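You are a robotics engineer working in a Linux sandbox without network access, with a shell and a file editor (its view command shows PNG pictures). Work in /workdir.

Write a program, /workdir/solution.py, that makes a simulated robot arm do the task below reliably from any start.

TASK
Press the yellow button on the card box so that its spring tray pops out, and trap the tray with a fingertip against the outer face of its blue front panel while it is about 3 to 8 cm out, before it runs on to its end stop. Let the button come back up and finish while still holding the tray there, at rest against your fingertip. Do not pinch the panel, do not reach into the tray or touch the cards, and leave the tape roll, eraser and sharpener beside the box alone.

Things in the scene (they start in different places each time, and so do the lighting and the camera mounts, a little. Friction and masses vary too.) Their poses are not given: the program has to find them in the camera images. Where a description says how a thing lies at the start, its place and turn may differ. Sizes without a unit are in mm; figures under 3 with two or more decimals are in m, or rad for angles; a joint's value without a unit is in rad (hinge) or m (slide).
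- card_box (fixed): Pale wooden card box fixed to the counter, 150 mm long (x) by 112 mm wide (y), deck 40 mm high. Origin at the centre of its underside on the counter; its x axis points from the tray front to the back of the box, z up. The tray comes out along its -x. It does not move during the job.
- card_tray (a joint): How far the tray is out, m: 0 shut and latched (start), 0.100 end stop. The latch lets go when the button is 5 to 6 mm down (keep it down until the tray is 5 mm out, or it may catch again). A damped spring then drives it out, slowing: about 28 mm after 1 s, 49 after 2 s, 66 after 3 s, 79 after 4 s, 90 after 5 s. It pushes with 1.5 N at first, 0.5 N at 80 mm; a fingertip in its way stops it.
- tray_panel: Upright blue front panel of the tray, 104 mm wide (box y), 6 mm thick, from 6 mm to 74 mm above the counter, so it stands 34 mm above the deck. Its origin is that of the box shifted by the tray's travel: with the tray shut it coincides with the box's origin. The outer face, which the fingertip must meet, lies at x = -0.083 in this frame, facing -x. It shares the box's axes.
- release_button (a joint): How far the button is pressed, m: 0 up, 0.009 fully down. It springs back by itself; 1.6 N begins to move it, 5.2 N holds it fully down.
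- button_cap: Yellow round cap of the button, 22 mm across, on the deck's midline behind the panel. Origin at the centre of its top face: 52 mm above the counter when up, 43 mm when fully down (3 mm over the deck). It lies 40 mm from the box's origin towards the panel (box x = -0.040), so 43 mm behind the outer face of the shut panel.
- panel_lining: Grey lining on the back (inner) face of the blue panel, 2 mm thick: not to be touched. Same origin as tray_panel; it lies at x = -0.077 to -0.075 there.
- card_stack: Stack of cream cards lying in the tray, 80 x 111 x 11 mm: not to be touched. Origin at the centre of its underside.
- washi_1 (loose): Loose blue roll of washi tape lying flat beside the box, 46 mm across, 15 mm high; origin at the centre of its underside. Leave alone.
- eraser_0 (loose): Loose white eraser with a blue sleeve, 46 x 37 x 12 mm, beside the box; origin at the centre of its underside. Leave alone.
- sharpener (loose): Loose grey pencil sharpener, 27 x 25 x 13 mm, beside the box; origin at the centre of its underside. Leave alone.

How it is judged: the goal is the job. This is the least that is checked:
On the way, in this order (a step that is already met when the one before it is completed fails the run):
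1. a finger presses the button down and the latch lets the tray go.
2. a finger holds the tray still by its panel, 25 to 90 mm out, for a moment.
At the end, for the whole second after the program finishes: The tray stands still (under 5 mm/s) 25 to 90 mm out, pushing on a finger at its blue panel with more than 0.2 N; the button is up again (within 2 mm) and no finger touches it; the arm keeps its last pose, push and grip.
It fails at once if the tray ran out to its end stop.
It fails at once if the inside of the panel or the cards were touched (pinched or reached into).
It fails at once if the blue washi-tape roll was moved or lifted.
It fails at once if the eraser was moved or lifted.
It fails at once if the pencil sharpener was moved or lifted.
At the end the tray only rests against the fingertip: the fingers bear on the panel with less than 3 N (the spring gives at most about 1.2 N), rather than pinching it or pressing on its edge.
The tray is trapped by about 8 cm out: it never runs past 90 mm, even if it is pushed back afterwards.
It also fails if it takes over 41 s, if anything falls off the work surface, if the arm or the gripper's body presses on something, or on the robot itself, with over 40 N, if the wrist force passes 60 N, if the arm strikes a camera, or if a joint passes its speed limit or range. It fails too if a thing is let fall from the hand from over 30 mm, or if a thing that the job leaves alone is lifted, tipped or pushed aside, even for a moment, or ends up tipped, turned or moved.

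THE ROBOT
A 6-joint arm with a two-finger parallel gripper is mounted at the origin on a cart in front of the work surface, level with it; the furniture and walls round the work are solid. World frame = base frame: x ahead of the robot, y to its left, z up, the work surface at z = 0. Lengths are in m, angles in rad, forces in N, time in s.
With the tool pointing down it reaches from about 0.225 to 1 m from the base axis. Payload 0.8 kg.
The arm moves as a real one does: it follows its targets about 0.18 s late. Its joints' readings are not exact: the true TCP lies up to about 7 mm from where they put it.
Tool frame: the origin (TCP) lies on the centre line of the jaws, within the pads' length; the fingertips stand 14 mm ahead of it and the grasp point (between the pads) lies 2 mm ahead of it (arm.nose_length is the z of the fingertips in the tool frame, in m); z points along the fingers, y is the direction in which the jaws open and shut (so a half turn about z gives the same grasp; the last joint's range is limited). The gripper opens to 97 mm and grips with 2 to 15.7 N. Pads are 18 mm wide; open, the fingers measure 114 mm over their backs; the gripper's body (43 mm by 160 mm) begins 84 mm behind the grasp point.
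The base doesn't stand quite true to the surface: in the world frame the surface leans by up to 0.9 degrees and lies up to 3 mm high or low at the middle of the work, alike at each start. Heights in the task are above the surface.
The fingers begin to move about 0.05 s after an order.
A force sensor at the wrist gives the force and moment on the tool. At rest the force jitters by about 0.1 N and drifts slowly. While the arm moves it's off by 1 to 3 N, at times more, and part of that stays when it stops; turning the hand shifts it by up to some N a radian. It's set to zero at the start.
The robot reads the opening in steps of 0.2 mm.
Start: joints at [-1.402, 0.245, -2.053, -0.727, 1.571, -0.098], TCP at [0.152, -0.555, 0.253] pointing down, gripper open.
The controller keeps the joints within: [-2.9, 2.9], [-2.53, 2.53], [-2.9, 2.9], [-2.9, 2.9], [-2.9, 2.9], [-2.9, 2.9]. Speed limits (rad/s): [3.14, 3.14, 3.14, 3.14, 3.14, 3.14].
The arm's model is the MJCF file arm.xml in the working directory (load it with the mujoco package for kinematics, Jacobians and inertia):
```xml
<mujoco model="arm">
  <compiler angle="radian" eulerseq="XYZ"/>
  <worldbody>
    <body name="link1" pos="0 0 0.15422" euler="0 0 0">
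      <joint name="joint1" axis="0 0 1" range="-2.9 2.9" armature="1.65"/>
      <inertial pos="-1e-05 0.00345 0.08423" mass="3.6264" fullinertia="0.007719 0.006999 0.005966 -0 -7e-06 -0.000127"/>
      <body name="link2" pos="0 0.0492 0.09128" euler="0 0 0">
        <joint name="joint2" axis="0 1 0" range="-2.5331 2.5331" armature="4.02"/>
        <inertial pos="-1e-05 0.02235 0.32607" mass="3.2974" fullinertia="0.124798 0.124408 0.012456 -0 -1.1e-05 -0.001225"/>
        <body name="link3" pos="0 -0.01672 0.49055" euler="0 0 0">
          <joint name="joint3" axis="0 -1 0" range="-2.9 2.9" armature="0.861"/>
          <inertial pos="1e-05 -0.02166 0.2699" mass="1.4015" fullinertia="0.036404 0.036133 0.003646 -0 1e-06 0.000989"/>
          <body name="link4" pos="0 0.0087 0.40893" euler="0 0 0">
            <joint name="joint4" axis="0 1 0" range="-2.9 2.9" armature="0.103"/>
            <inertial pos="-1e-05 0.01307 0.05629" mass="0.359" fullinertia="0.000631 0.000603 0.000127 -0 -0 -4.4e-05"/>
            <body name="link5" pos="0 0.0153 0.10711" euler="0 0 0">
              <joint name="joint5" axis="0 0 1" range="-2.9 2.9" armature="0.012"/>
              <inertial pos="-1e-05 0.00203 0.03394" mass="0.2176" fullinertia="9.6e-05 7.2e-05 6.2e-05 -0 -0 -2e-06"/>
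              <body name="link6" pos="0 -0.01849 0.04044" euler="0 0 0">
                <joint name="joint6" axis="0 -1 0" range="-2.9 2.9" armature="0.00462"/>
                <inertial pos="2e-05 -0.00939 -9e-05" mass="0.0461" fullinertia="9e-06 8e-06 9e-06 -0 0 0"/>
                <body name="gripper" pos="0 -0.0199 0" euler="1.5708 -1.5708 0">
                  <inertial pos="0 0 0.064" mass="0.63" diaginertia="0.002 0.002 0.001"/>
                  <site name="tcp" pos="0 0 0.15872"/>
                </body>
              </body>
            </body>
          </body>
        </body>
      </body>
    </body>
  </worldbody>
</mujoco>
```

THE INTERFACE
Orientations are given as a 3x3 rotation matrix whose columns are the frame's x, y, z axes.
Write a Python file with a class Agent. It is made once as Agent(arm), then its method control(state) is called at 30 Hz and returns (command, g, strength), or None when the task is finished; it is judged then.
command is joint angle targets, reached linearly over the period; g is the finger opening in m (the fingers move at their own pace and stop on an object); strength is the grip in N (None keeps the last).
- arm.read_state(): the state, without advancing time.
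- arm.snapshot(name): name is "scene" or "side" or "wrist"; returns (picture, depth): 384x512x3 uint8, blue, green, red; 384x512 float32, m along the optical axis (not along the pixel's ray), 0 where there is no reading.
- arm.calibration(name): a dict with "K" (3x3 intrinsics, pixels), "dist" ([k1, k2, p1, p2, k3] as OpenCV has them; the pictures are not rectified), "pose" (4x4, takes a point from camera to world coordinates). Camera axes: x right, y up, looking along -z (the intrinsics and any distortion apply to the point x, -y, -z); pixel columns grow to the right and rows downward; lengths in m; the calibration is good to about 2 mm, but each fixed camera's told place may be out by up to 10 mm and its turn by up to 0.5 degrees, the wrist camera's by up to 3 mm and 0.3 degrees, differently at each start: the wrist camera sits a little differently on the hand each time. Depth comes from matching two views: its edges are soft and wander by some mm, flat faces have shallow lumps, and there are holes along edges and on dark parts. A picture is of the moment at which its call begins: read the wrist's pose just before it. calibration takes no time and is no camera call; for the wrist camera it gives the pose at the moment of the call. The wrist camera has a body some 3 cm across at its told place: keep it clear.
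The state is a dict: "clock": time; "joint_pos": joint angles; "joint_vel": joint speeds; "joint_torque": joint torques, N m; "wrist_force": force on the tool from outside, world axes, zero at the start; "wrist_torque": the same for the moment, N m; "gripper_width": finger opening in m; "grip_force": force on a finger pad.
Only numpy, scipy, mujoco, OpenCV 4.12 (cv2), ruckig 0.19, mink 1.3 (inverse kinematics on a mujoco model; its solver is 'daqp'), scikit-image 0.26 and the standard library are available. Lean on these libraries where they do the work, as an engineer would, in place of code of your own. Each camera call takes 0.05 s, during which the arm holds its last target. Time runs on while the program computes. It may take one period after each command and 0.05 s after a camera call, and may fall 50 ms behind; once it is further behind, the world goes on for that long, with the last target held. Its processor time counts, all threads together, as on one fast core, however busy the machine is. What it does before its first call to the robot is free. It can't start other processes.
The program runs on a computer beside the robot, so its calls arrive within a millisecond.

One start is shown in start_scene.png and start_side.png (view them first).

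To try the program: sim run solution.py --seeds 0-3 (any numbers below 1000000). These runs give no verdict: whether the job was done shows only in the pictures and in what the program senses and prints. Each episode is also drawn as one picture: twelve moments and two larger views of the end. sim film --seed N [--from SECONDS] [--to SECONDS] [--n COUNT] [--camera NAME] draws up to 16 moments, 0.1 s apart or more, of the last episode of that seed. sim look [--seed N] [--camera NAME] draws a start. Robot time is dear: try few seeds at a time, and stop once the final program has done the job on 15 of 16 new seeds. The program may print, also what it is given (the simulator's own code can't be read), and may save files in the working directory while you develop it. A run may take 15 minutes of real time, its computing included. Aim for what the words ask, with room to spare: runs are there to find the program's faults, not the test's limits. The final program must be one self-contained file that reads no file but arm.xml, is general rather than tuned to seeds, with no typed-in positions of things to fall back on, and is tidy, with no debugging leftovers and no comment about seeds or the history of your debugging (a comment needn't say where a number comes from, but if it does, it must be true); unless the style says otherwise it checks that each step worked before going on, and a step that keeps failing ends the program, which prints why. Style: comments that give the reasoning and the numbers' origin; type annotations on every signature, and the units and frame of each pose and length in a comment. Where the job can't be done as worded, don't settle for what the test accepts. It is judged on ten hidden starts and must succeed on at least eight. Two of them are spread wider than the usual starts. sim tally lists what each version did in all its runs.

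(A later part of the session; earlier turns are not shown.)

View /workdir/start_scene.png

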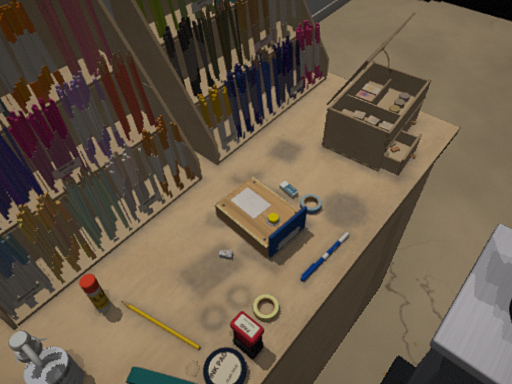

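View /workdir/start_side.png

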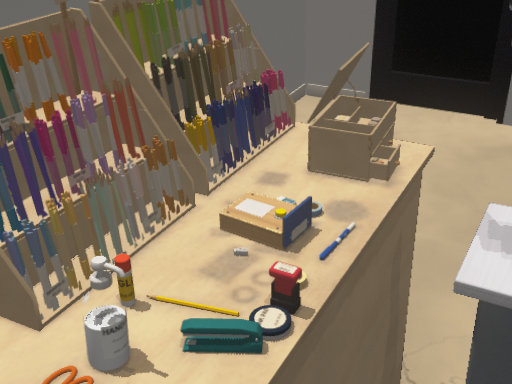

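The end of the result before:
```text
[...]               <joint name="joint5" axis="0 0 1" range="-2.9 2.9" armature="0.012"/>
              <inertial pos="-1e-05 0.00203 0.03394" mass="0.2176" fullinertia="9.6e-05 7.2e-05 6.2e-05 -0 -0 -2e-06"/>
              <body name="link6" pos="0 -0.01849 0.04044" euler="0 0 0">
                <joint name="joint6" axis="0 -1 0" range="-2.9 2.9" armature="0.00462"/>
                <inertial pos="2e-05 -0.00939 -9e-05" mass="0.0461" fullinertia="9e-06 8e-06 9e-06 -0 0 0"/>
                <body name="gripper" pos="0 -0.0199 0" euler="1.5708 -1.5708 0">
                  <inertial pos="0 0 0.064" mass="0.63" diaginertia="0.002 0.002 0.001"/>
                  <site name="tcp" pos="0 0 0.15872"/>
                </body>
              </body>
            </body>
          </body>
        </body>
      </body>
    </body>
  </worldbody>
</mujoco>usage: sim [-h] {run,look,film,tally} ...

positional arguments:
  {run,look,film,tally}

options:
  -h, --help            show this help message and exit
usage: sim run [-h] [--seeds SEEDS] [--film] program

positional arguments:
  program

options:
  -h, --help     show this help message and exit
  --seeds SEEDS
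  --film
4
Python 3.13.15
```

```bash
cd /workdir; sim look --help; sim film --help; mkdir -p dev; cat > dev/probe.py <<'E'
import numpy as np, pickle, time, os
class Agent:
    def __init__(s, arm):
        s.arm=arm
    def control(s, st):
        d={'st':st,'nose':s.arm.nose_length}
        for n in ('scene','side','wrist'):
            d[n]=(s.arm.calibration(n),)+tuple(s.arm.snapshot(n))
        print(st, [a for a in dir(s.arm) if a[0]!='_'])
        for n in ('scene','side','wrist'): print(n,d[n][0])
        k=0
        while os.path.exists(f'dev/p{k}.pkl'): k+=1
        pickle.dump(d,open(f'dev/p{k}.pkl','wb'))
        return None
E
sim run dev/probe.py --seeds 0; ls dev pics
```

```text
usage: sim look [-h] [--seed SEED] [--camera CAMERA]

options:
  -h, --help       show this help message and exit
  --seed SEED
  --camera CAMERA
usage: sim film [-h] [--seed SEED] [--from START] [--to STOP] [--n N]
                [--camera CAMERA]

options:
  -h, --help       show this help message and exit
  --seed SEED
  --from START
  --to STOP
  --n N
  --camera CAMERA
seed 0: ran (1.45 s)
  peaks (forces smoothed over 0.04 s; joint_speed as a share of its limit): {'wrist_N': 0.02, 'joint_speed': 0.0}
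  printed:
    {'clock': 0.0, 'joint_pos': array([-1.40242724,  0.24578368, -2.05320341, -0.72614884,  1.57078931,
           -0.09845361]), 'joint_vel': array([ 0.00046669, -0.00014942, -0.00094894,  0.00017118, -0.00080584,
            0.00013493]), 'joint_torque': array([ 1.12652253e-01, -1.35930978e+01,  8.08242510e+00, -1.51758668e+00,
            4.15702742e-03,  7.45373547e-03]), 'wrist_force': array([0., 0., 0.]), 'wrist_torque': array([-3.26394619e-05, -4.59247656e-04,  2.77803683e-04]), 'grip_force': 0.0, 'gripper_width': 0.096489} ['IKError', 'calibration', 'nose_length', 'read_state', 'snapshot']
    scene {'K': array([[416.30731235,   0.        , 259.91606634],
           [  0.        , 416.30731235, 186.91984913],
           [  0.        ,   0.        ,   1.        ]]), 'dist': array([0.0435322, 0.       , 0.       , 0.       , 0.       ]), 'pose': array([[-0.78461314,  0.46955849, -0.40484201,  0.18889401],
           [-0.61984891, -0.60782603,  0.49632132,  0.54975564],
           [-0.01302163,  0.64036111,  0.7679636 ,  0.699585  ],
           [ 0.        ,  0.        ,  0.        ,  1.        ]])}
    side {'K': array([[635.7626192 ,   0.        , 259.61564929],
           [  0.        , 635.7626192 , 186.85128959],
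           [  0.        ,   0.        ,   1.        ]]), 'dist': array([0.11695263, 0.        , 0.        , 0.        , 0.        ]), 'pose': array([[-0.876425  ,  0.23269289, -0.4215842 , -0.02156986],
           [-0.48150456, -0.43386067,  0.76152366,  1.15549973],
           [-0.00570766,  0.87041309,  0.49228902,  0.71007987],
           [ 0.        ,  0.        ,  0.        ,  1.        ]])}
    wrist {'K': array([[326.16369303,   0.        , 259.40177358],
           [  0.        , 326.16369303, 198.51261772],
           [  0.        ,   0.        ,   1.        ]]), 'dist': array([0.00342971, 0.        , 0.        , 0.        , 0.        ]), 'pose': array([[-9.64487296e-01,  2.55207320e-01,  6.80696740e-02,
             1.91447408e-01],
           [-2.64129194e-01, -9.31752458e-01, -2.49144789e-01,
            -6.14355753e-01],
           [-1.59487794e-04, -2.58276172e-01,  9.66071112e-01,
             3.90664913e-01],
           [ 0.00000000e+00,  0.00000000e+00,  0.00000000e+00,
             1.00000000e+00]])}
1 run
dev:
p0.pkl
probe.py

pics:
```

```bash
cd /workdir; for s in 1 2 3 4 5 6; do sim look --seed $s --camera scene; done; sim look --seed 0 --camera wrist; ls -R . | head -40
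cat > dev/a.py <<'E'
import pickle,numpy as np,cv2,mujoco
d=pickle.load(open('dev/p0.pkl','rb'))
m=mujoco.MjModel.from_xml_path('arm.xml');D=mujoco.MjData(m);D.qpos[:]=d['st']['joint_pos'];mujoco.mj_forward(m,D)
T=np.eye(4);T[:3,:3]=D.site_xmat[0].reshape(3,3);T[:3,3]=D.site_xpos[0]
np.set_printoptions(precision=4,suppress=True)
print(T);print(np.linalg.inv(T)@d['wrist'][0]['pose'],d['nose'])
rows=[]
for n in('scene','side','wrist'):
    c,im,z=d[n]
    zz=cv2.applyColorMap(np.clip((z-z[z>0].min())/(1.0)*255,0,255).astype('u1'),cv2.COLORMAP_TURBO);zz[z==0]=0
    rows.append(np.hstack([im,zz]))
cv2.imwrite('dev/v.png',np.vstack(rows))
E
python3 dev/a.py
```

View /workdir/dev/v.png

```text
picture: /workdir/pics/look_1.png
picture: /workdir/pics/look_2.png
picture: /workdir/pics/look_3.png
picture: /workdir/pics/look_4.png
picture: /workdir/pics/look_5.png
picture: /workdir/pics/look_6.png
picture: /workdir/pics/look_7.png
.:
arm.xml
dev
pics
start_scene.png
start_side.png

./dev:
p0.pkl
probe.py

./pics:
look_1.png
look_2.png
look_3.png
look_4.png
look_5.png
look_6.png
look_7.png
[[ 0.2637 -0.9646 -0.0003  0.1515]
 [-0.9646 -0.2637  0.002  -0.5542]
 [-0.002  -0.0002 -1.      0.2517]
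 [ 0.      0.      0.      1.    ]]
[[ 0.0005  0.9666  0.2563  0.0683]
 [ 1.     -0.0005 -0.0002 -0.0227]
 [-0.      0.2563 -0.9666 -0.1391]
 [ 0.      0.      0.      1.    ]] 0.014
```

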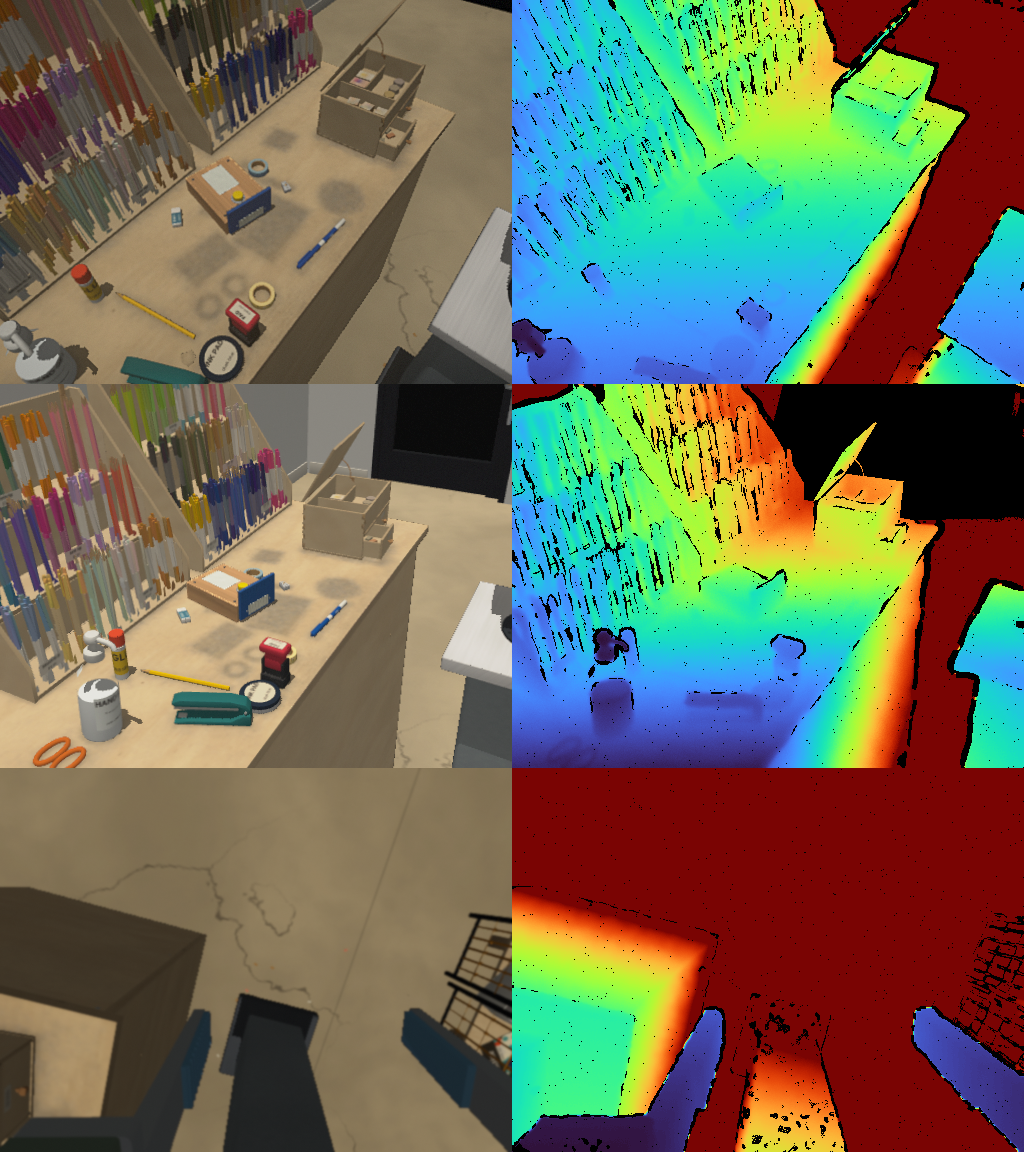

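```bash
cd /workdir; python3 -c "
import cv2,numpy as np
I=[cv2.imread(f'pics/look_{i}.png') for i in range(1,7)];print(I[0].shape)
cv2.imwrite('dev/v.png',np.vstack([np.hstack(I[:3]),np.hstack(I[3:])]))"
cat > dev/b.py <<'E'
import pickle,numpy as np,cv2
d=pickle.load(open('dev/p0.pkl','rb'))
def cloud(c,z):
    v,u=np.mgrid[:384,:512]
    n=cv2.undistortPoints(np.stack([u,v],-1).reshape(-1,1,2).astype('f8'),c['K'],c['dist']).reshape(384,512,2)
    p=np.stack([n[...,0]*z,-n[...,1]*z,-z],-1)
    return p@c['pose'][:3,:3].T+c['pose'][:3,3]
top=np.zeros((800,600,3),'u1');H=np.full((800,600),-1.)
for n in('scene','side'):
    c,im,z=d[n];P=cloud(c,z)[z>0];C=im[z>0]
    o=np.argsort(P[:,2]);P=P[o];C=C[o]
    r=((0.8-P[:,1])*500).astype(int);k=(P[:,0]*500).astype(int);ok=(r>=0)&(r<800)&(k>=0)&(k<600)&(P[:,2]>-.05)
    top[r[ok],k[ok]]=C[ok];H[r[ok],k[ok]]=P[ok,2]
h=cv2.applyColorMap(np.clip(H/.4*255,0,255).astype('u1'),cv2.COLORMAP_TURBO);h[H<-.5]=0
o=np.hstack([top,h])
for i in range(0,1200,50): cv2.line(o,(i,0),(i,8),(255,255,255))
for i in range(0,800,50): cv2.putText(o,'%.1f'%(.8-i/500),(0,i),0,.4,(255,255,255))
cv2.imwrite('dev/w.png',o)
E
python3 dev/b.py
```

View /workdir/dev/v.png

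View /workdir/dev/w.png

```text
(384, 512, 3)
```

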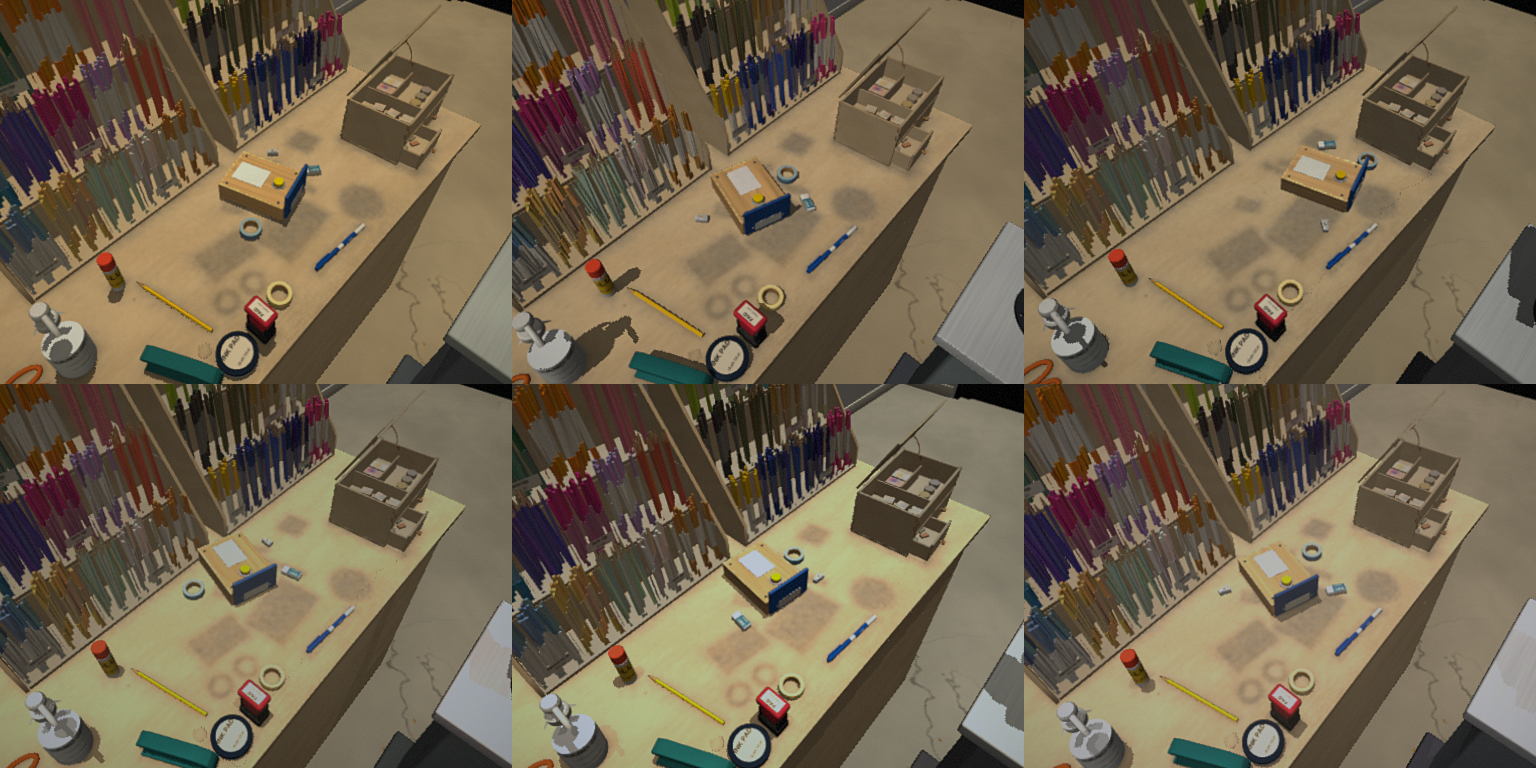

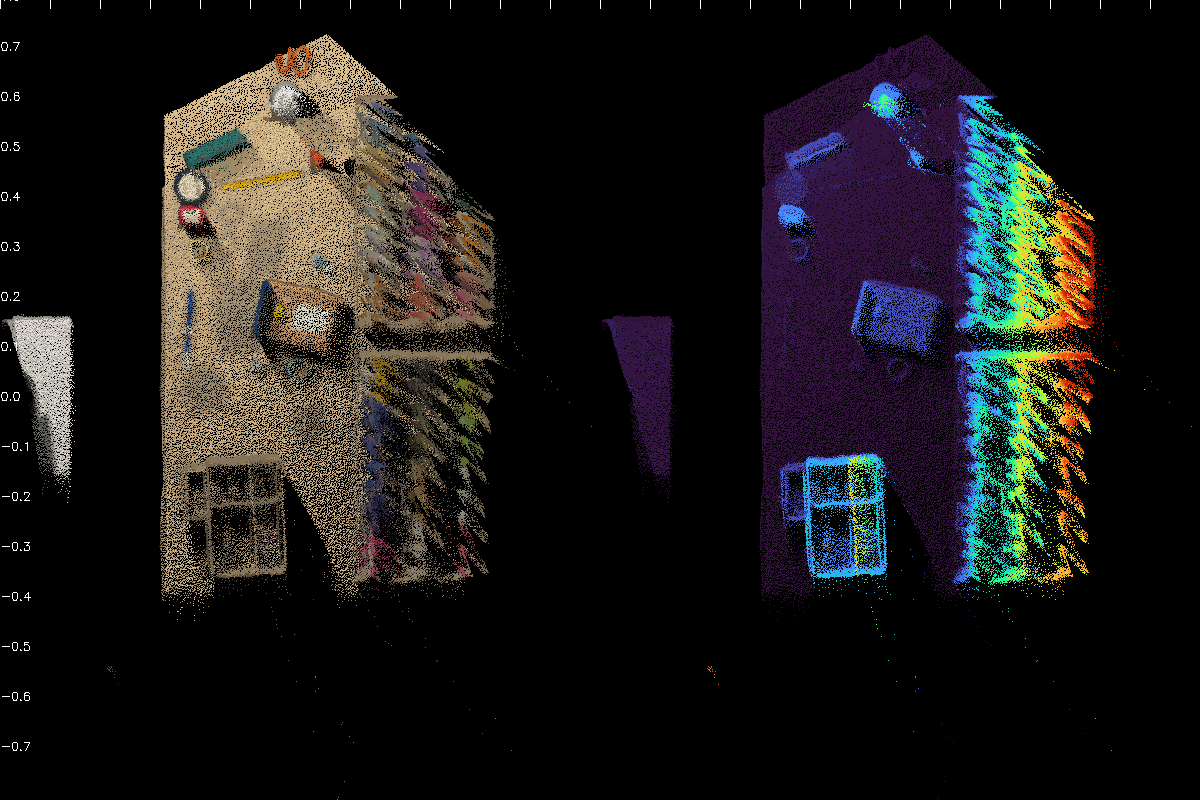

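```bash
cd /workdir; cat > dev/c.py <<'E'
import cv2,numpy as np,pickle
I=[cv2.imread(f'pics/look_{i}.png') for i in range(1,7)]+[pickle.load(open('dev/p0.pkl','rb'))['scene'][1],cv2.imread('start_scene.png')]
out=[]
for im in I:
    h=cv2.cvtColor(im,cv2.COLOR_BGR2HSV)
    y=cv2.inRange(h,(21,165,60),(38,255,255));b=cv2.inRange(h,(100,110,20),(125,255,255))
    o=im.copy();o[y>0]=(255,0,255);o[b>0]=(0,255,0)
    n,l,s,c=cv2.connectedComponentsWithStats(y)
    for i in range(1,n):
        if 220<c[i,0]<330 and 165<c[i,1]<230: print(s[i],np.median(h[l==i],0))
    print('blue',np.percentile(h[165:250,200:345][b[165:250,200:345]>0],[10,50,90],axis=0).T.tolist())
    out.append(cv2.resize(np.vstack([im[130:260,180:370],o[130:260,180:370]]),None,fx=2,fy=2,interpolation=0))
cv2.imwrite('dev/v.png',np.vstack([np.hstack(out[:4]),np.hstack(out[4:])]))
E
python3 dev/c.py; python3 -c "
import mink,inspect;print(inspect.signature(mink.solve_ik));print(inspect.signature(mink.FrameTask.__init__))"
```

View /workdir/dev/v.png

```text
[274 177  10  10  81] [ 25. 255. 202.]
blue [[105.0, 107.0, 109.0], [158.2, 190.0, 215.8], [43.0, 50.0, 111.0]]
[241 193  10  10  83] [ 24. 255. 179.]
blue [[106.0, 108.0, 110.0], [163.0, 195.0, 228.0], [46.0, 49.0, 97.0]]
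[312 170  10  10  71] [ 24. 255. 174.]
blue [[106.0, 108.0, 111.0], [139.0, 201.0, 237.0], [42.0, 82.0, 113.0]]
[241 181   9   9  69] [ 30. 222. 169.]
blue [[107.0, 108.0, 110.0], [124.4, 150.0, 180.0], [90.4, 120.0, 131.0]]
[259 189  10   9  70] [ 31. 255. 192.]
blue [[106.0, 108.0, 110.0], [165.4, 198.0, 237.0], [42.0, 46.0, 135.0]]
[258 192   9   9  70] [ 30. 217. 180.]
blue [[110.0, 110.0, 112.0], [119.7, 142.0, 171.0], [91.7, 119.0, 133.0]]
[233 191  10  10  78] [ 25. 221. 189.]
blue [[110.0, 110.0, 111.80000000000001], [122.0, 142.0, 162.0], [92.2, 112.0, 116.0]]
[268 212  10  11  86] [ 27.  255.  182.5]
blue [[106.0, 108.0, 111.0], [162.0, 204.0, 242.20000000000005], [35.0, 39.0, 100.0]]
(configuration: mink.configuration.Configuration, tasks: Sequence[mink.tasks.task.BaseTask], dt: float, solver: str, damping: float = 1e-12, safety_break: bool = False, limits: Optional[Sequence[mink.limits.limit.Limit]] = None, constraints: Optional[Sequence[mink.tasks.task.Task]] = None, **kwargs) -> numpy.ndarray
(self, frame_name: 'str | int', frame_type: 'str', position_cost: 'npt.ArrayLike', orientation_cost: 'npt.ArrayLike', gain: 'float' = 1.0, lm_damping: 'float' = 0.0)
```

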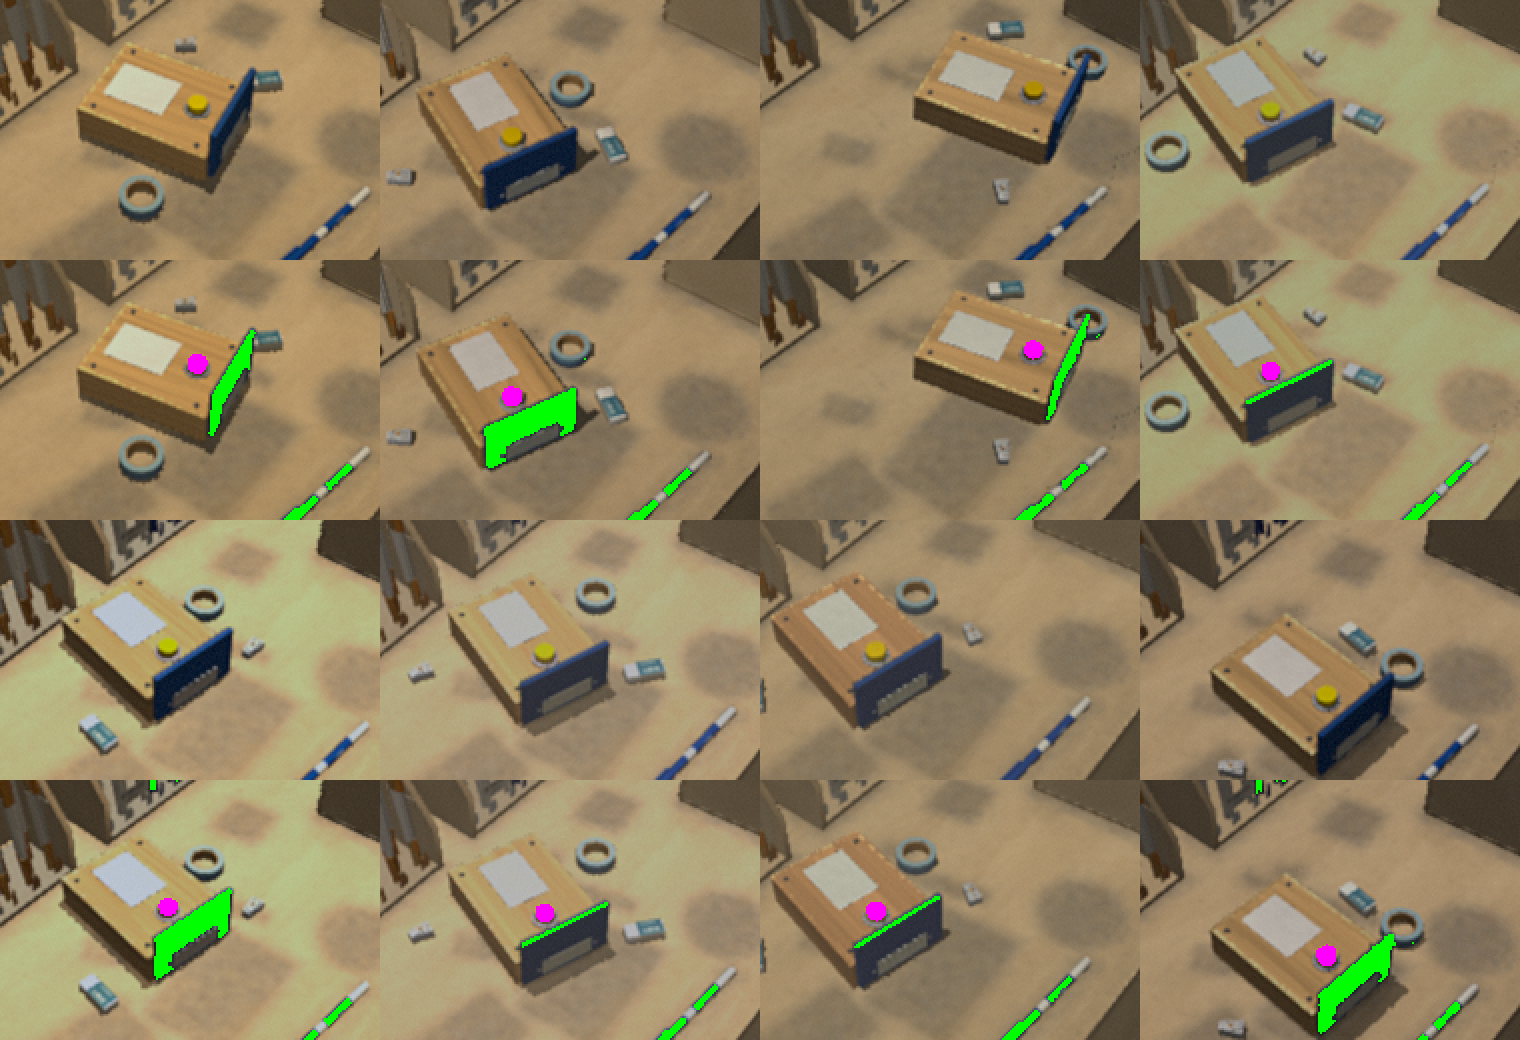

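```bash
cd /workdir; cat > dev/explore.py <<'E'
import numpy as np, cv2, mujoco, mink, ruckig, pickle, os
DT=1/30
def cloud(c,z):
    v,u=np.mgrid[:384,:512]
    n=cv2.undistortPoints(np.stack([u,v],-1).reshape(-1,1,2).astype('f8'),c['K'],c['dist']).reshape(384,512,2)
    p=np.stack([n[...,0]*z,-n[...,1]*z,-z],-1)
    P=p@c['pose'][:3,:3].T+c['pose'][:3,3];P[z<=0]=np.nan
    return P
def find(c,im,z):
    P=cloud(c,z);h=cv2.cvtColor(im,cv2.COLOR_BGR2HSV)
    y=cv2.inRange(h,(21,165,60),(38,255,255));b=cv2.inRange(h,(100,70,20),(125,255,255))>0
    n,l,s,_=cv2.connectedComponentsWithStats(y);best=[]
    for i in range(1,n):
        m=(l==i)&(z>0)
        if m.sum()<15: continue
        cap=np.median(P[m],0)
        if not .02<cap[2]<.085: continue
        B=P[b&(z>0)]-cap;B=B[(np.hypot(B[:,0],B[:,1])<.08)&(B[:,2]>-.04)&(B[:,2]<.035)]
        if len(B)<20: continue
        mu=B[:,:2].mean(0);w,V=np.linalg.eigh(np.cov(B[:,:2].T));ax=V[:,0]*-np.sign(V[:,0]@mu)
        A=P[z>0]-cap;x=A[:,:2]@ax;yy=A[:,:2]@[-ax[1],ax[0]]
        dk=A[(x>.02)&(x<.1)&(abs(yy)<.04),2]
        sc=np.mean(abs(dk+.01)<.007) if len(dk) else 0
        print(cap.round(4),np.degrees(np.arctan2(ax[1],ax[0])).round(1),-ax@mu,np.sqrt(w),sc)
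        best.append((sc,cap,np.arctan2(ax[1],ax[0])))
    return max(best,key=lambda t:t[0])[1:]
class Agent:
    def __init__(s,arm):
        s.arm=arm;s.m=mujoco.MjModel.from_xml_path('arm.xml');s.cfg=mink.Configuration(s.m)
        s.task=mink.FrameTask('tcp','site',1.,1.);s.g=s.run();s.D={};s.log=[]
    def fk(s,q):
        s.cfg.update(q);return s.cfg.get_transform_frame_to_world('tcp','site').as_matrix()
    def ik(s,T,q):
        s.cfg.update(q);s.task.set_target(mink.SE3.from_matrix(T))
        for _ in range(50):
            if np.linalg.norm(s.task.compute_error(s.cfg))<1e-5:break
            s.cfg.integrate_inplace(mink.solve_ik(s.cfg,[s.task],1.,'daqp',damping=1e-3),1.)
        return s.cfg.q.copy()
    def prof(s,d,v,a):
        i=ruckig.InputParameter(len(d));i.target_position=list(d);i.max_velocity=[v]*len(d);i.max_acceleration=[a]*len(d);i.max_jerk=[a*6]*len(d)
        i.synchronization=ruckig.Synchronization.Phase
        t=ruckig.Trajectory(len(d));ruckig.Ruckig(len(d)).calculate(i,t)
        return [np.array(t.at_time(min(k*DT,t.duration))[0]) for k in range(1,int(t.duration/DT)+2)]
    def movej(s,q):
        q0=s.q.copy()
        for d in s.prof(q-q0,1.,2.): s.q=q0+d;yield
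    def line(s,p,v=.15):
        T=s.fk(s.q);p0=T[:3,3].copy()
        for d in s.prof(p-p0,v,.5):
            T[:3,3]=p0+d;s.q=s.ik(T,s.q);yield
    def wait(s,t):
        for _ in range(int(t/DT)):yield
    def snap(s,k,n='wrist'):
        st=s.arm.read_state();s.D[k]=(s.arm.calibration(n),)+tuple(s.arm.snapshot(n))+(s.fk(st['joint_pos']),s.fk(s.q));return s.D[k][:3]
    def pose(s,cap,yaw,tipz):
        ax=np.array([np.cos(yaw),np.sin(yaw),0]);T=np.eye(4);T[:3,1]=ax;T[:3,2]=[0,0,-1];T[:3,0]=np.cross(ax,[0,0,-1])
        T[:3,3]=cap-ax*.0525+[0,0,tipz+.014];return T
    def run(s):
        s.q=s.st['joint_pos'].copy()
        cap,yaw=find(*s.snap('scene','scene'));find(*s.snap('side','side'))
        p=s.fk(s.q)[:3,3];p[2]=.38
        yield from s.line(p,.25)
        T=s.pose(cap,yaw,.1);p=T[:3,3].copy();T[2,3]=.38
        q=s.q.copy();q[0]=np.arctan2(p[1],p[0]);q=s.ik(T,q);print(q)
        yield from s.movej(q)
        yield from s.line(p,.25)
        yield from s.wait(.7)
        cap,yaw=find(*s.snap('look'))
        yield from s.movej(s.ik(s.pose(cap,yaw,.045),s.q))
        yield from s.wait(.7)
        find(*s.snap('hover'))
        yield from s.line(s.pose(cap,yaw,.01)[:3,3],.05)
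        yield from s.wait(.7)
        s.snap('near');f0=s.st['wrist_force'].copy();T=s.fk(s.q)
        for k in range(110):
            T[2,3]-=.008*DT;s.q=s.ik(T,s.q);yield
            if s.st['wrist_force'][2]-f0[2]>9:break
        yield from s.wait(.5)
        s.snap('pressed')
        yield from s.line(T[:3,3]+[0,0,.018],.04)
        for k in range(4):
            yield from s.wait(.5);s.snap(f'hold{k}')
        s.snap('scene2','scene');s.snap('side2','side')
        s.D['log']=s.log;s.D['cap']=(cap,yaw)
        k=0
        while os.path.exists(f'dev/e{k}.pkl'): k+=1
        pickle.dump(s.D,open(f'dev/e{k}.pkl','wb'))
    def control(s,st):
        s.st=st
        try: next(s.g)
        except StopIteration: return None
        s.log.append(np.r_[st['clock'],s.fk(s.q)[:3,3],s.fk(st['joint_pos'])[:3,3],st['wrist_force'],st['gripper_width'],st['grip_force']])
        return s.q,.097,15.
E
sim run dev/explore.py --seeds 0; ls pics
```

```text
seed 0: ran (16.43 s)
  peaks (forces smoothed over 0.04 s; joint_speed as a share of its limit): {'wrist_N': 19.96, 'joint_speed': 0.32}
  printed:
    [0.5536 0.1744 0.0496] -13.4 0.03843448091995145 [0.00205369 0.03244717] 1.0
    [0.5659 0.1723 0.0291] -9.6 0.04635820655735485 [0.00514458 0.03416693] 0.9836552748885586
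    [ 0.24989926  0.017826   -1.95195589 -0.39898887  1.57079463 -1.08621184]
    [0.5565 0.1695 0.047 ] -13.3 0.040496637709552585 [0.00204039 0.03071292] 0.9901647114587037
    [0.5566 0.1705 0.0477] -13.1 0.040153591400704694 [0.00253316 0.02999872] 0.99103690685413
seed 0 drawn, picture: /workdir/pics/film_2_0.png
1 run
film_2_0.png
look_1.png
look_2.png
look_3.png
look_4.png
look_5.png
look_6.png
look_7.png
```

```bash
cd /workdir; cat > dev/d.py <<'E'
import pickle,numpy as np,cv2
np.set_printoptions(precision=4,suppress=True,linewidth=200)
D=pickle.load(open('dev/e0.pkl','rb'));L=np.array(D['log'])
rows=[]
for k in('look','hover','near','pressed','hold0','hold3'):
    c,im,z,T,Tc=D[k];print(k,(np.linalg.inv(T)@c['pose'])[:3,3],T[:3,3]-Tc[:3,3])
    zz=cv2.applyColorMap(np.clip((z-.1)/.25*255,0,255).astype('u1'),cv2.COLORMAP_TURBO);zz[z==0]=0
    rows.append(np.hstack([im,zz]))
cv2.imwrite('dev/v.png',np.hstack([np.vstack(rows[:3]),np.vstack(rows[3:])]))
for r in L[L[:,0]>8.5][::2]: print('%.2f'%r[0],(r[1:7]*1000).round(1),r[7:10].round(2),r[10:])
E
python3 dev/d.py
```

View /workdir/dev/v.png

View /workdir/pics/film_2_0.png

```text
look [ 0.0683 -0.0227 -0.1391] [-0.      0.0002  0.0001]
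hover [ 0.0683 -0.0227 -0.1391] [ 0.     -0.      0.0001]
near [ 0.0683 -0.0227 -0.1391] [ 0.0001 -0.      0.0001]
pressed [ 0.0683 -0.0227 -0.1391] [0.     0.     0.0014]
hold0 [ 0.0683 -0.0227 -0.1391] [-0.0015 -0.0004 -0.0009]
hold3 [ 0.0683 -0.0227 -0.1391] [ 0.0001 -0.     -0.    ]
8.53 [505.4 181.6  71.  505.2 181.5  71.3] [-1.06 -1.91 -0.25] [0.0965 0.    ]
8.60 [505.4 181.6  71.  505.4 181.6  71.2] [-1.05 -2.18 -0.17] [0.0965 0.    ]
8.67 [505.4 181.6  71.  505.4 181.6  71.2] [-1.19 -2.26 -0.18] [0.0965 0.    ]
8.73 [505.4 181.6  71.  505.5 181.6  71.2] [-1.02 -2.09  0.  ] [0.0965 0.    ]
8.80 [505.4 181.6  71.  505.5 181.6  71.2] [-1.09 -2.11 -0.08] [0.0965 0.    ]
8.87 [505.4 181.6  71.  505.5 181.6  71.2] [-1.23 -2.08 -0.14] [0.0965 0.    ]
8.93 [505.4 181.6  71.  505.5 181.6  71.1] [-1.33 -2.09 -0.07] [0.0965 0.    ]
9.00 [505.4 181.6  71.  505.5 181.6  71.1] [-1.24 -2.2   0.01] [0.0965 0.    ]
9.07 [505.4 181.6  71.  505.5 181.6  71. ] [-1.29 -2.26 -0.1 ] [0.0965 0.    ]
9.18 [505.4 181.6  70.4 505.5 181.6  71. ] [-1.29 -2.21 -0.01] [0.0965 0.    ]
9.25 [505.4 181.6  69.9 505.5 181.6  71. ] [-1.26 -2.19  0.08] [0.0965 0.    ]
9.32 [505.4 181.6  69.4 505.5 181.6  70.8] [-1.18 -2.18  0.04] [0.0965 0.    ]
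9.38 [505.4 181.6  68.8 505.5 181.6  70.5] [-1.06 -2.11  0.02] [0.0965 0.    ]
9.45 [505.4 181.6  68.3 505.6 181.6  70. ] [-1.27 -2.14  0.05] [0.0965 0.    ]
9.52 [505.4 181.6  67.8 505.6 181.6  69.5] [-1.2  -2.21 -0.38] [0.0965 0.    ]
9.58 [505.4 181.6  67.2 505.6 181.6  68.9] [-1.16 -2.28 -0.11] [0.0965 0.    ]
9.65 [505.4 181.6  66.7 505.6 181.6  68.5] [-1.07 -2.67  0.01] [0.0965 0.    ]
9.72 [505.4 181.6  66.2 505.7 181.7  67.9] [-1.37 -2.57 -0.29] [0.0965 0.    ]
9.78 [505.4 181.6  65.6 505.3 181.6  67.2] [-1.32 -2.55 -0.12] [0.0965 0.    ]
9.85 [505.4 181.6  65.1 505.1 181.5  66.6] [-1.08 -2.4   0.27] [0.0965 0.    ]
9.92 [505.4 181.6  64.6 505.1 181.5  66.1] [-1.21 -2.31  0.15] [0.0965 0.    ]
9.98 [505.4 181.6  64.  505.1 181.5  65.6] [-1.52 -2.42  0.12] [0.0965 0.    ]
10.05 [505.4 181.6  63.5 505.2 181.5  65.1] [-1.43 -2.14  0.01] [0.0965 0.    ]
10.12 [505.4 181.6  63.  505.2 181.5  64.5] [-0.95 -2.21  0.02] [0.0965 0.    ]
10.18 [505.4 181.6  62.4 505.3 181.5  64. ] [-1.12 -1.98  0.11] [0.0965 0.    ]
10.25 [505.4 181.6  61.9 505.3 181.6  63.5] [-1.45 -2.19  0.12] [0.0965 0.    ]
10.32 [505.4 181.6  61.4 505.3 181.6  63. ] [-1.09 -2.59  0.08] [0.0965 0.    ]
10.38 [505.4 181.6  60.8 505.3 181.6  62.5] [-1.24 -2.31  0.03] [0.0965 0.    ]
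10.45 [505.4 181.6  60.3 505.4 181.6  62. ] [-3.14 -2.16  2.15] [0.0965 1.152 ]
10.52 [505.4 181.6  59.8 505.5 181.6  61.6] [-3.48 -2.39  2.54] [0.0965 1.246 ]
10.58 [505.4 181.6  59.2 505.4 181.6  61.1] [-3.9  -2.47  2.93] [0.0965 1.3523]
10.65 [505.4 181.6  58.7 505.5 181.6  60.5] [-3.69 -2.67  3.28] [0.0965 1.4899]
10.72 [505.4 181.6  58.2 505.5 181.6  60. ] [-4.07 -2.65  3.79] [0.0965 1.5708]
10.78 [505.4 181.6  57.6 505.5 181.6  59.5] [-4.77 -2.7   3.63] [0.0965 1.6831]
10.85 [505.4 181.6  57.1 505.4 181.6  58.9] [-3.81 -2.39  3.57] [0.0965 1.7119]
10.92 [505.4 181.6  56.6 505.4 181.6  58.3] [-3.14 -2.2   3.23] [0.0965 1.5626]
10.98 [505.4 181.6  56.  505.4 181.6  57.8] [-2.93 -2.13  2.72] [0.0965 1.4   ]
11.05 [505.4 181.6  55.5 505.4 181.6  57.2] [-2.91 -2.06  3.28] [0.0965 1.667 ]
11.12 [505.4 181.6  55.  505.4 181.6  56.7] [-3.91 -2.51  3.2 ] [0.0965 1.7718]
11.18 [505.4 181.6  54.4 505.4 181.6  56.2] [-4.16 -2.16  3.22] [0.0965 1.877 ]
11.25 [505.4 181.6  53.9 505.4 181.6  55.6] [-4.31 -2.22  3.71] [0.0965 1.9841]
11.32 [505.4 181.6  53.4 505.4 181.6  55.1] [-4.82 -2.53  3.85] [0.0965 2.092 ]
11.38 [505.4 181.6  52.8 505.4 181.6  54.6] [-5.06 -2.38  4.11] [0.0965 2.2001]
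11.45 [505.4 181.6  52.3 505.4 181.6  54. ] [-5.1  -2.41  3.98] [0.0965 2.3086]
11.52 [505.4 181.6  51.8 505.4 181.6  53.5] [-5.33 -2.3   4.3 ] [0.0965 2.4166]
11.58 [505.4 181.6  51.5 505.4 181.6  53.1] [-9.09 -2.19 10.24] [0.0965 5.3325]
11.65 [505.4 181.6  51.5 505.4 181.7  53. ] [-10.05  -2.21  12.89] [0.0965 6.4175]
11.72 [505.4 181.6  51.5 505.4 181.7  52.9] [-11.43  -2.41  14.82] [0.0965 7.4673]
11.78 [505.4 181.6  51.5 505.4 181.7  52.9] [-11.67  -2.45  15.41] [0.0965 7.7739]
11.85 [505.4 181.6  51.5 505.4 181.7  52.9] [-12.    -2.44  15.66] [0.0965 7.8914]
11.92 [505.4 181.6  51.5 505.4 181.7  52.9] [-11.92  -2.43  15.72] [0.0965 7.939 ]
11.98 [505.4 181.6  51.5 505.4 181.7  52.9] [-11.95  -2.4   15.77] [0.0965 7.9602]
12.05 [505.4 181.6  51.5 505.4 181.7  52.9] [-12.1   -2.4   15.71] [0.0965 7.9698]
12.17 [505.4 181.6  51.7 505.4 181.7  52.9] [-12.05  -2.42  15.74] [0.0965 7.9747]
12.23 [505.4 181.6  52.7 505.4 181.7  52.9] [-12.02  -2.35  15.74] [0.0965 7.9743]
12.30 [505.4 181.6  54.9 505.4 181.7  52.9] [-12.08  -2.36  15.69] [0.0965 7.9744]
12.37 [505.4 181.6  57.6 505.4 181.7  52.9] [-11.97  -2.41  15.76] [0.0965 7.9743]
12.43 [505.4 181.6  60.2 505.4 181.7  52.8] [-11.58  -2.    17.23] [0.0965 8.6769]
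12.50 [505.4 181.6  62.9 505.1 181.5  53. ] [-0.87 -0.73  7.48] [0.0965 3.8652]
12.57 [505.4 181.6  65.6 504.8 181.4  54.1] [ 2.89 -0.14  4.12] [0.0965 2.2367]
12.63 [505.4 181.6  67.9 504.3 181.3  55.7] [ 1.9  -0.89  3.88] [0.0965 1.9258]
12.70 [505.4 181.6  69.2 503.7 181.1  58.2] [ 1.3  -2.13  2.6 ] [0.0965 1.4604]
12.77 [505.4 181.6  69.5 503.4 181.1  61.2] [ 0.18 -1.54  1.77] [0.0965 0.8777]
12.83 [505.4 181.6  69.5 503.1 181.   63.7] [-1.45 -2.11  0.05] [0.0965 0.    ]
12.90 [505.4 181.6  69.5 503.3 181.1  65.6] [-1.19 -2.27 -0.22] [0.0965 0.    ]
12.97 [505.4 181.6  69.5 503.4 181.1  66.9] [-0.87 -2.53  0.34] [0.0965 0.    ]
13.03 [505.4 181.6  69.5 503.5 181.1  67.5] [-0.91 -2.48  0.02] [0.0965 0.    ]
13.10 [505.4 181.6  69.5 503.6 181.1  67.9] [-0.84 -2.05 -0.2 ] [0.0965 0.    ]
13.17 [505.4 181.6  69.5 503.6 181.1  68.2] [-1.07 -2.2   0.07] [0.0965 0.    ]
13.23 [505.4 181.6  69.5 503.7 181.2  68.3] [-0.98 -2.25 -0.16] [0.0965 0.    ]
13.30 [505.4 181.6  69.5 503.7 181.2  68.4] [-1.24 -2.58 -0.41] [0.0965 0.    ]
13.42 [505.4 181.6  69.5 504.7 181.4  69. ] [-1.38 -1.9   0.05] [0.0965 0.    ]
13.48 [505.4 181.6  69.5 505.  181.5  69.3] [-1.83 -1.88 -0.09] [0.0965 0.    ]
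13.55 [505.4 181.6  69.5 505.  181.5  69.2] [-2.37 -1.8   0.14] [0.0965 0.3927]
13.62 [505.4 181.6  69.5 505.  181.5  69.3] [-2.42 -1.82  0.02] [0.0965 0.3976]
13.68 [505.4 181.6  69.5 505.  181.5  69.3] [-2.35 -1.81  0.01] [0.0965 0.3991]
13.75 [505.4 181.6  69.5 505.  181.5  69.3] [-2.48 -1.88 -0.05] [0.0965 0.3978]
13.82 [505.4 181.6  69.5 505.  181.5  69.3] [-2.32 -1.9  -0.12] [0.0965 0.3984]
13.88 [505.4 181.6  69.5 505.  181.5  69.3] [-2.37 -1.88 -0.24] [0.0965 0.399 ]
14.00 [505.4 181.6  69.5 505.  181.5  69.3] [-2.44 -2.04 -0.19] [0.0965 0.3976]
14.07 [505.4 181.6  69.5 505.  181.5  69.3] [-2.47 -2.04 -0.26] [0.0965 0.3981]
14.13 [505.4 181.6  69.5 505.  181.5  69.3] [-2.43 -2.06 -0.31] [0.0965 0.3982]
14.20 [505.4 181.6  69.5 505.  181.5  69.2] [-2.41 -2.02 -0.34] [0.0965 0.3989]
14.27 [505.4 181.6  69.5 505.1 181.5  69.3] [-2.82 -2.74 -0.84] [0.0965 0.4923]
14.33 [505.4 181.6  69.5 505.4 181.6  69.4] [-2.59 -2.46 -0.58] [0.0965 0.4504]
14.40 [505.4 181.6  69.5 505.5 181.6  69.5] [-2.39 -2.64 -0.71] [0.0965 0.4173]
14.52 [505.4 181.6  69.5 505.5 181.6  69.5] [-2.52 -2.57 -0.69] [0.0965 0.4011]
14.58 [505.4 181.6  69.5 505.5 181.6  69.5] [-2.42 -2.51 -0.76] [0.0965 0.4015]
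14.65 [505.4 181.6  69.5 505.5 181.6  69.5] [-2.48 -2.62 -0.71] [0.0965 0.4015]
14.72 [505.4 181.6  69.5 505.5 181.6  69.5] [-2.43 -2.64 -0.65] [0.0965 0.4016]
14.78 [505.4 181.6  69.5 505.5 181.6  69.5] [-2.49 -2.58 -0.67] [0.0965 0.4017]
14.85 [505.4 181.6  69.5 505.5 181.6  69.5] [-2.46 -2.66 -0.67] [0.0965 0.4015]
14.92 [505.4 181.6  69.5 505.5 181.6  69.5] [-2.41 -2.65 -0.72] [0.0965 0.4019]
```

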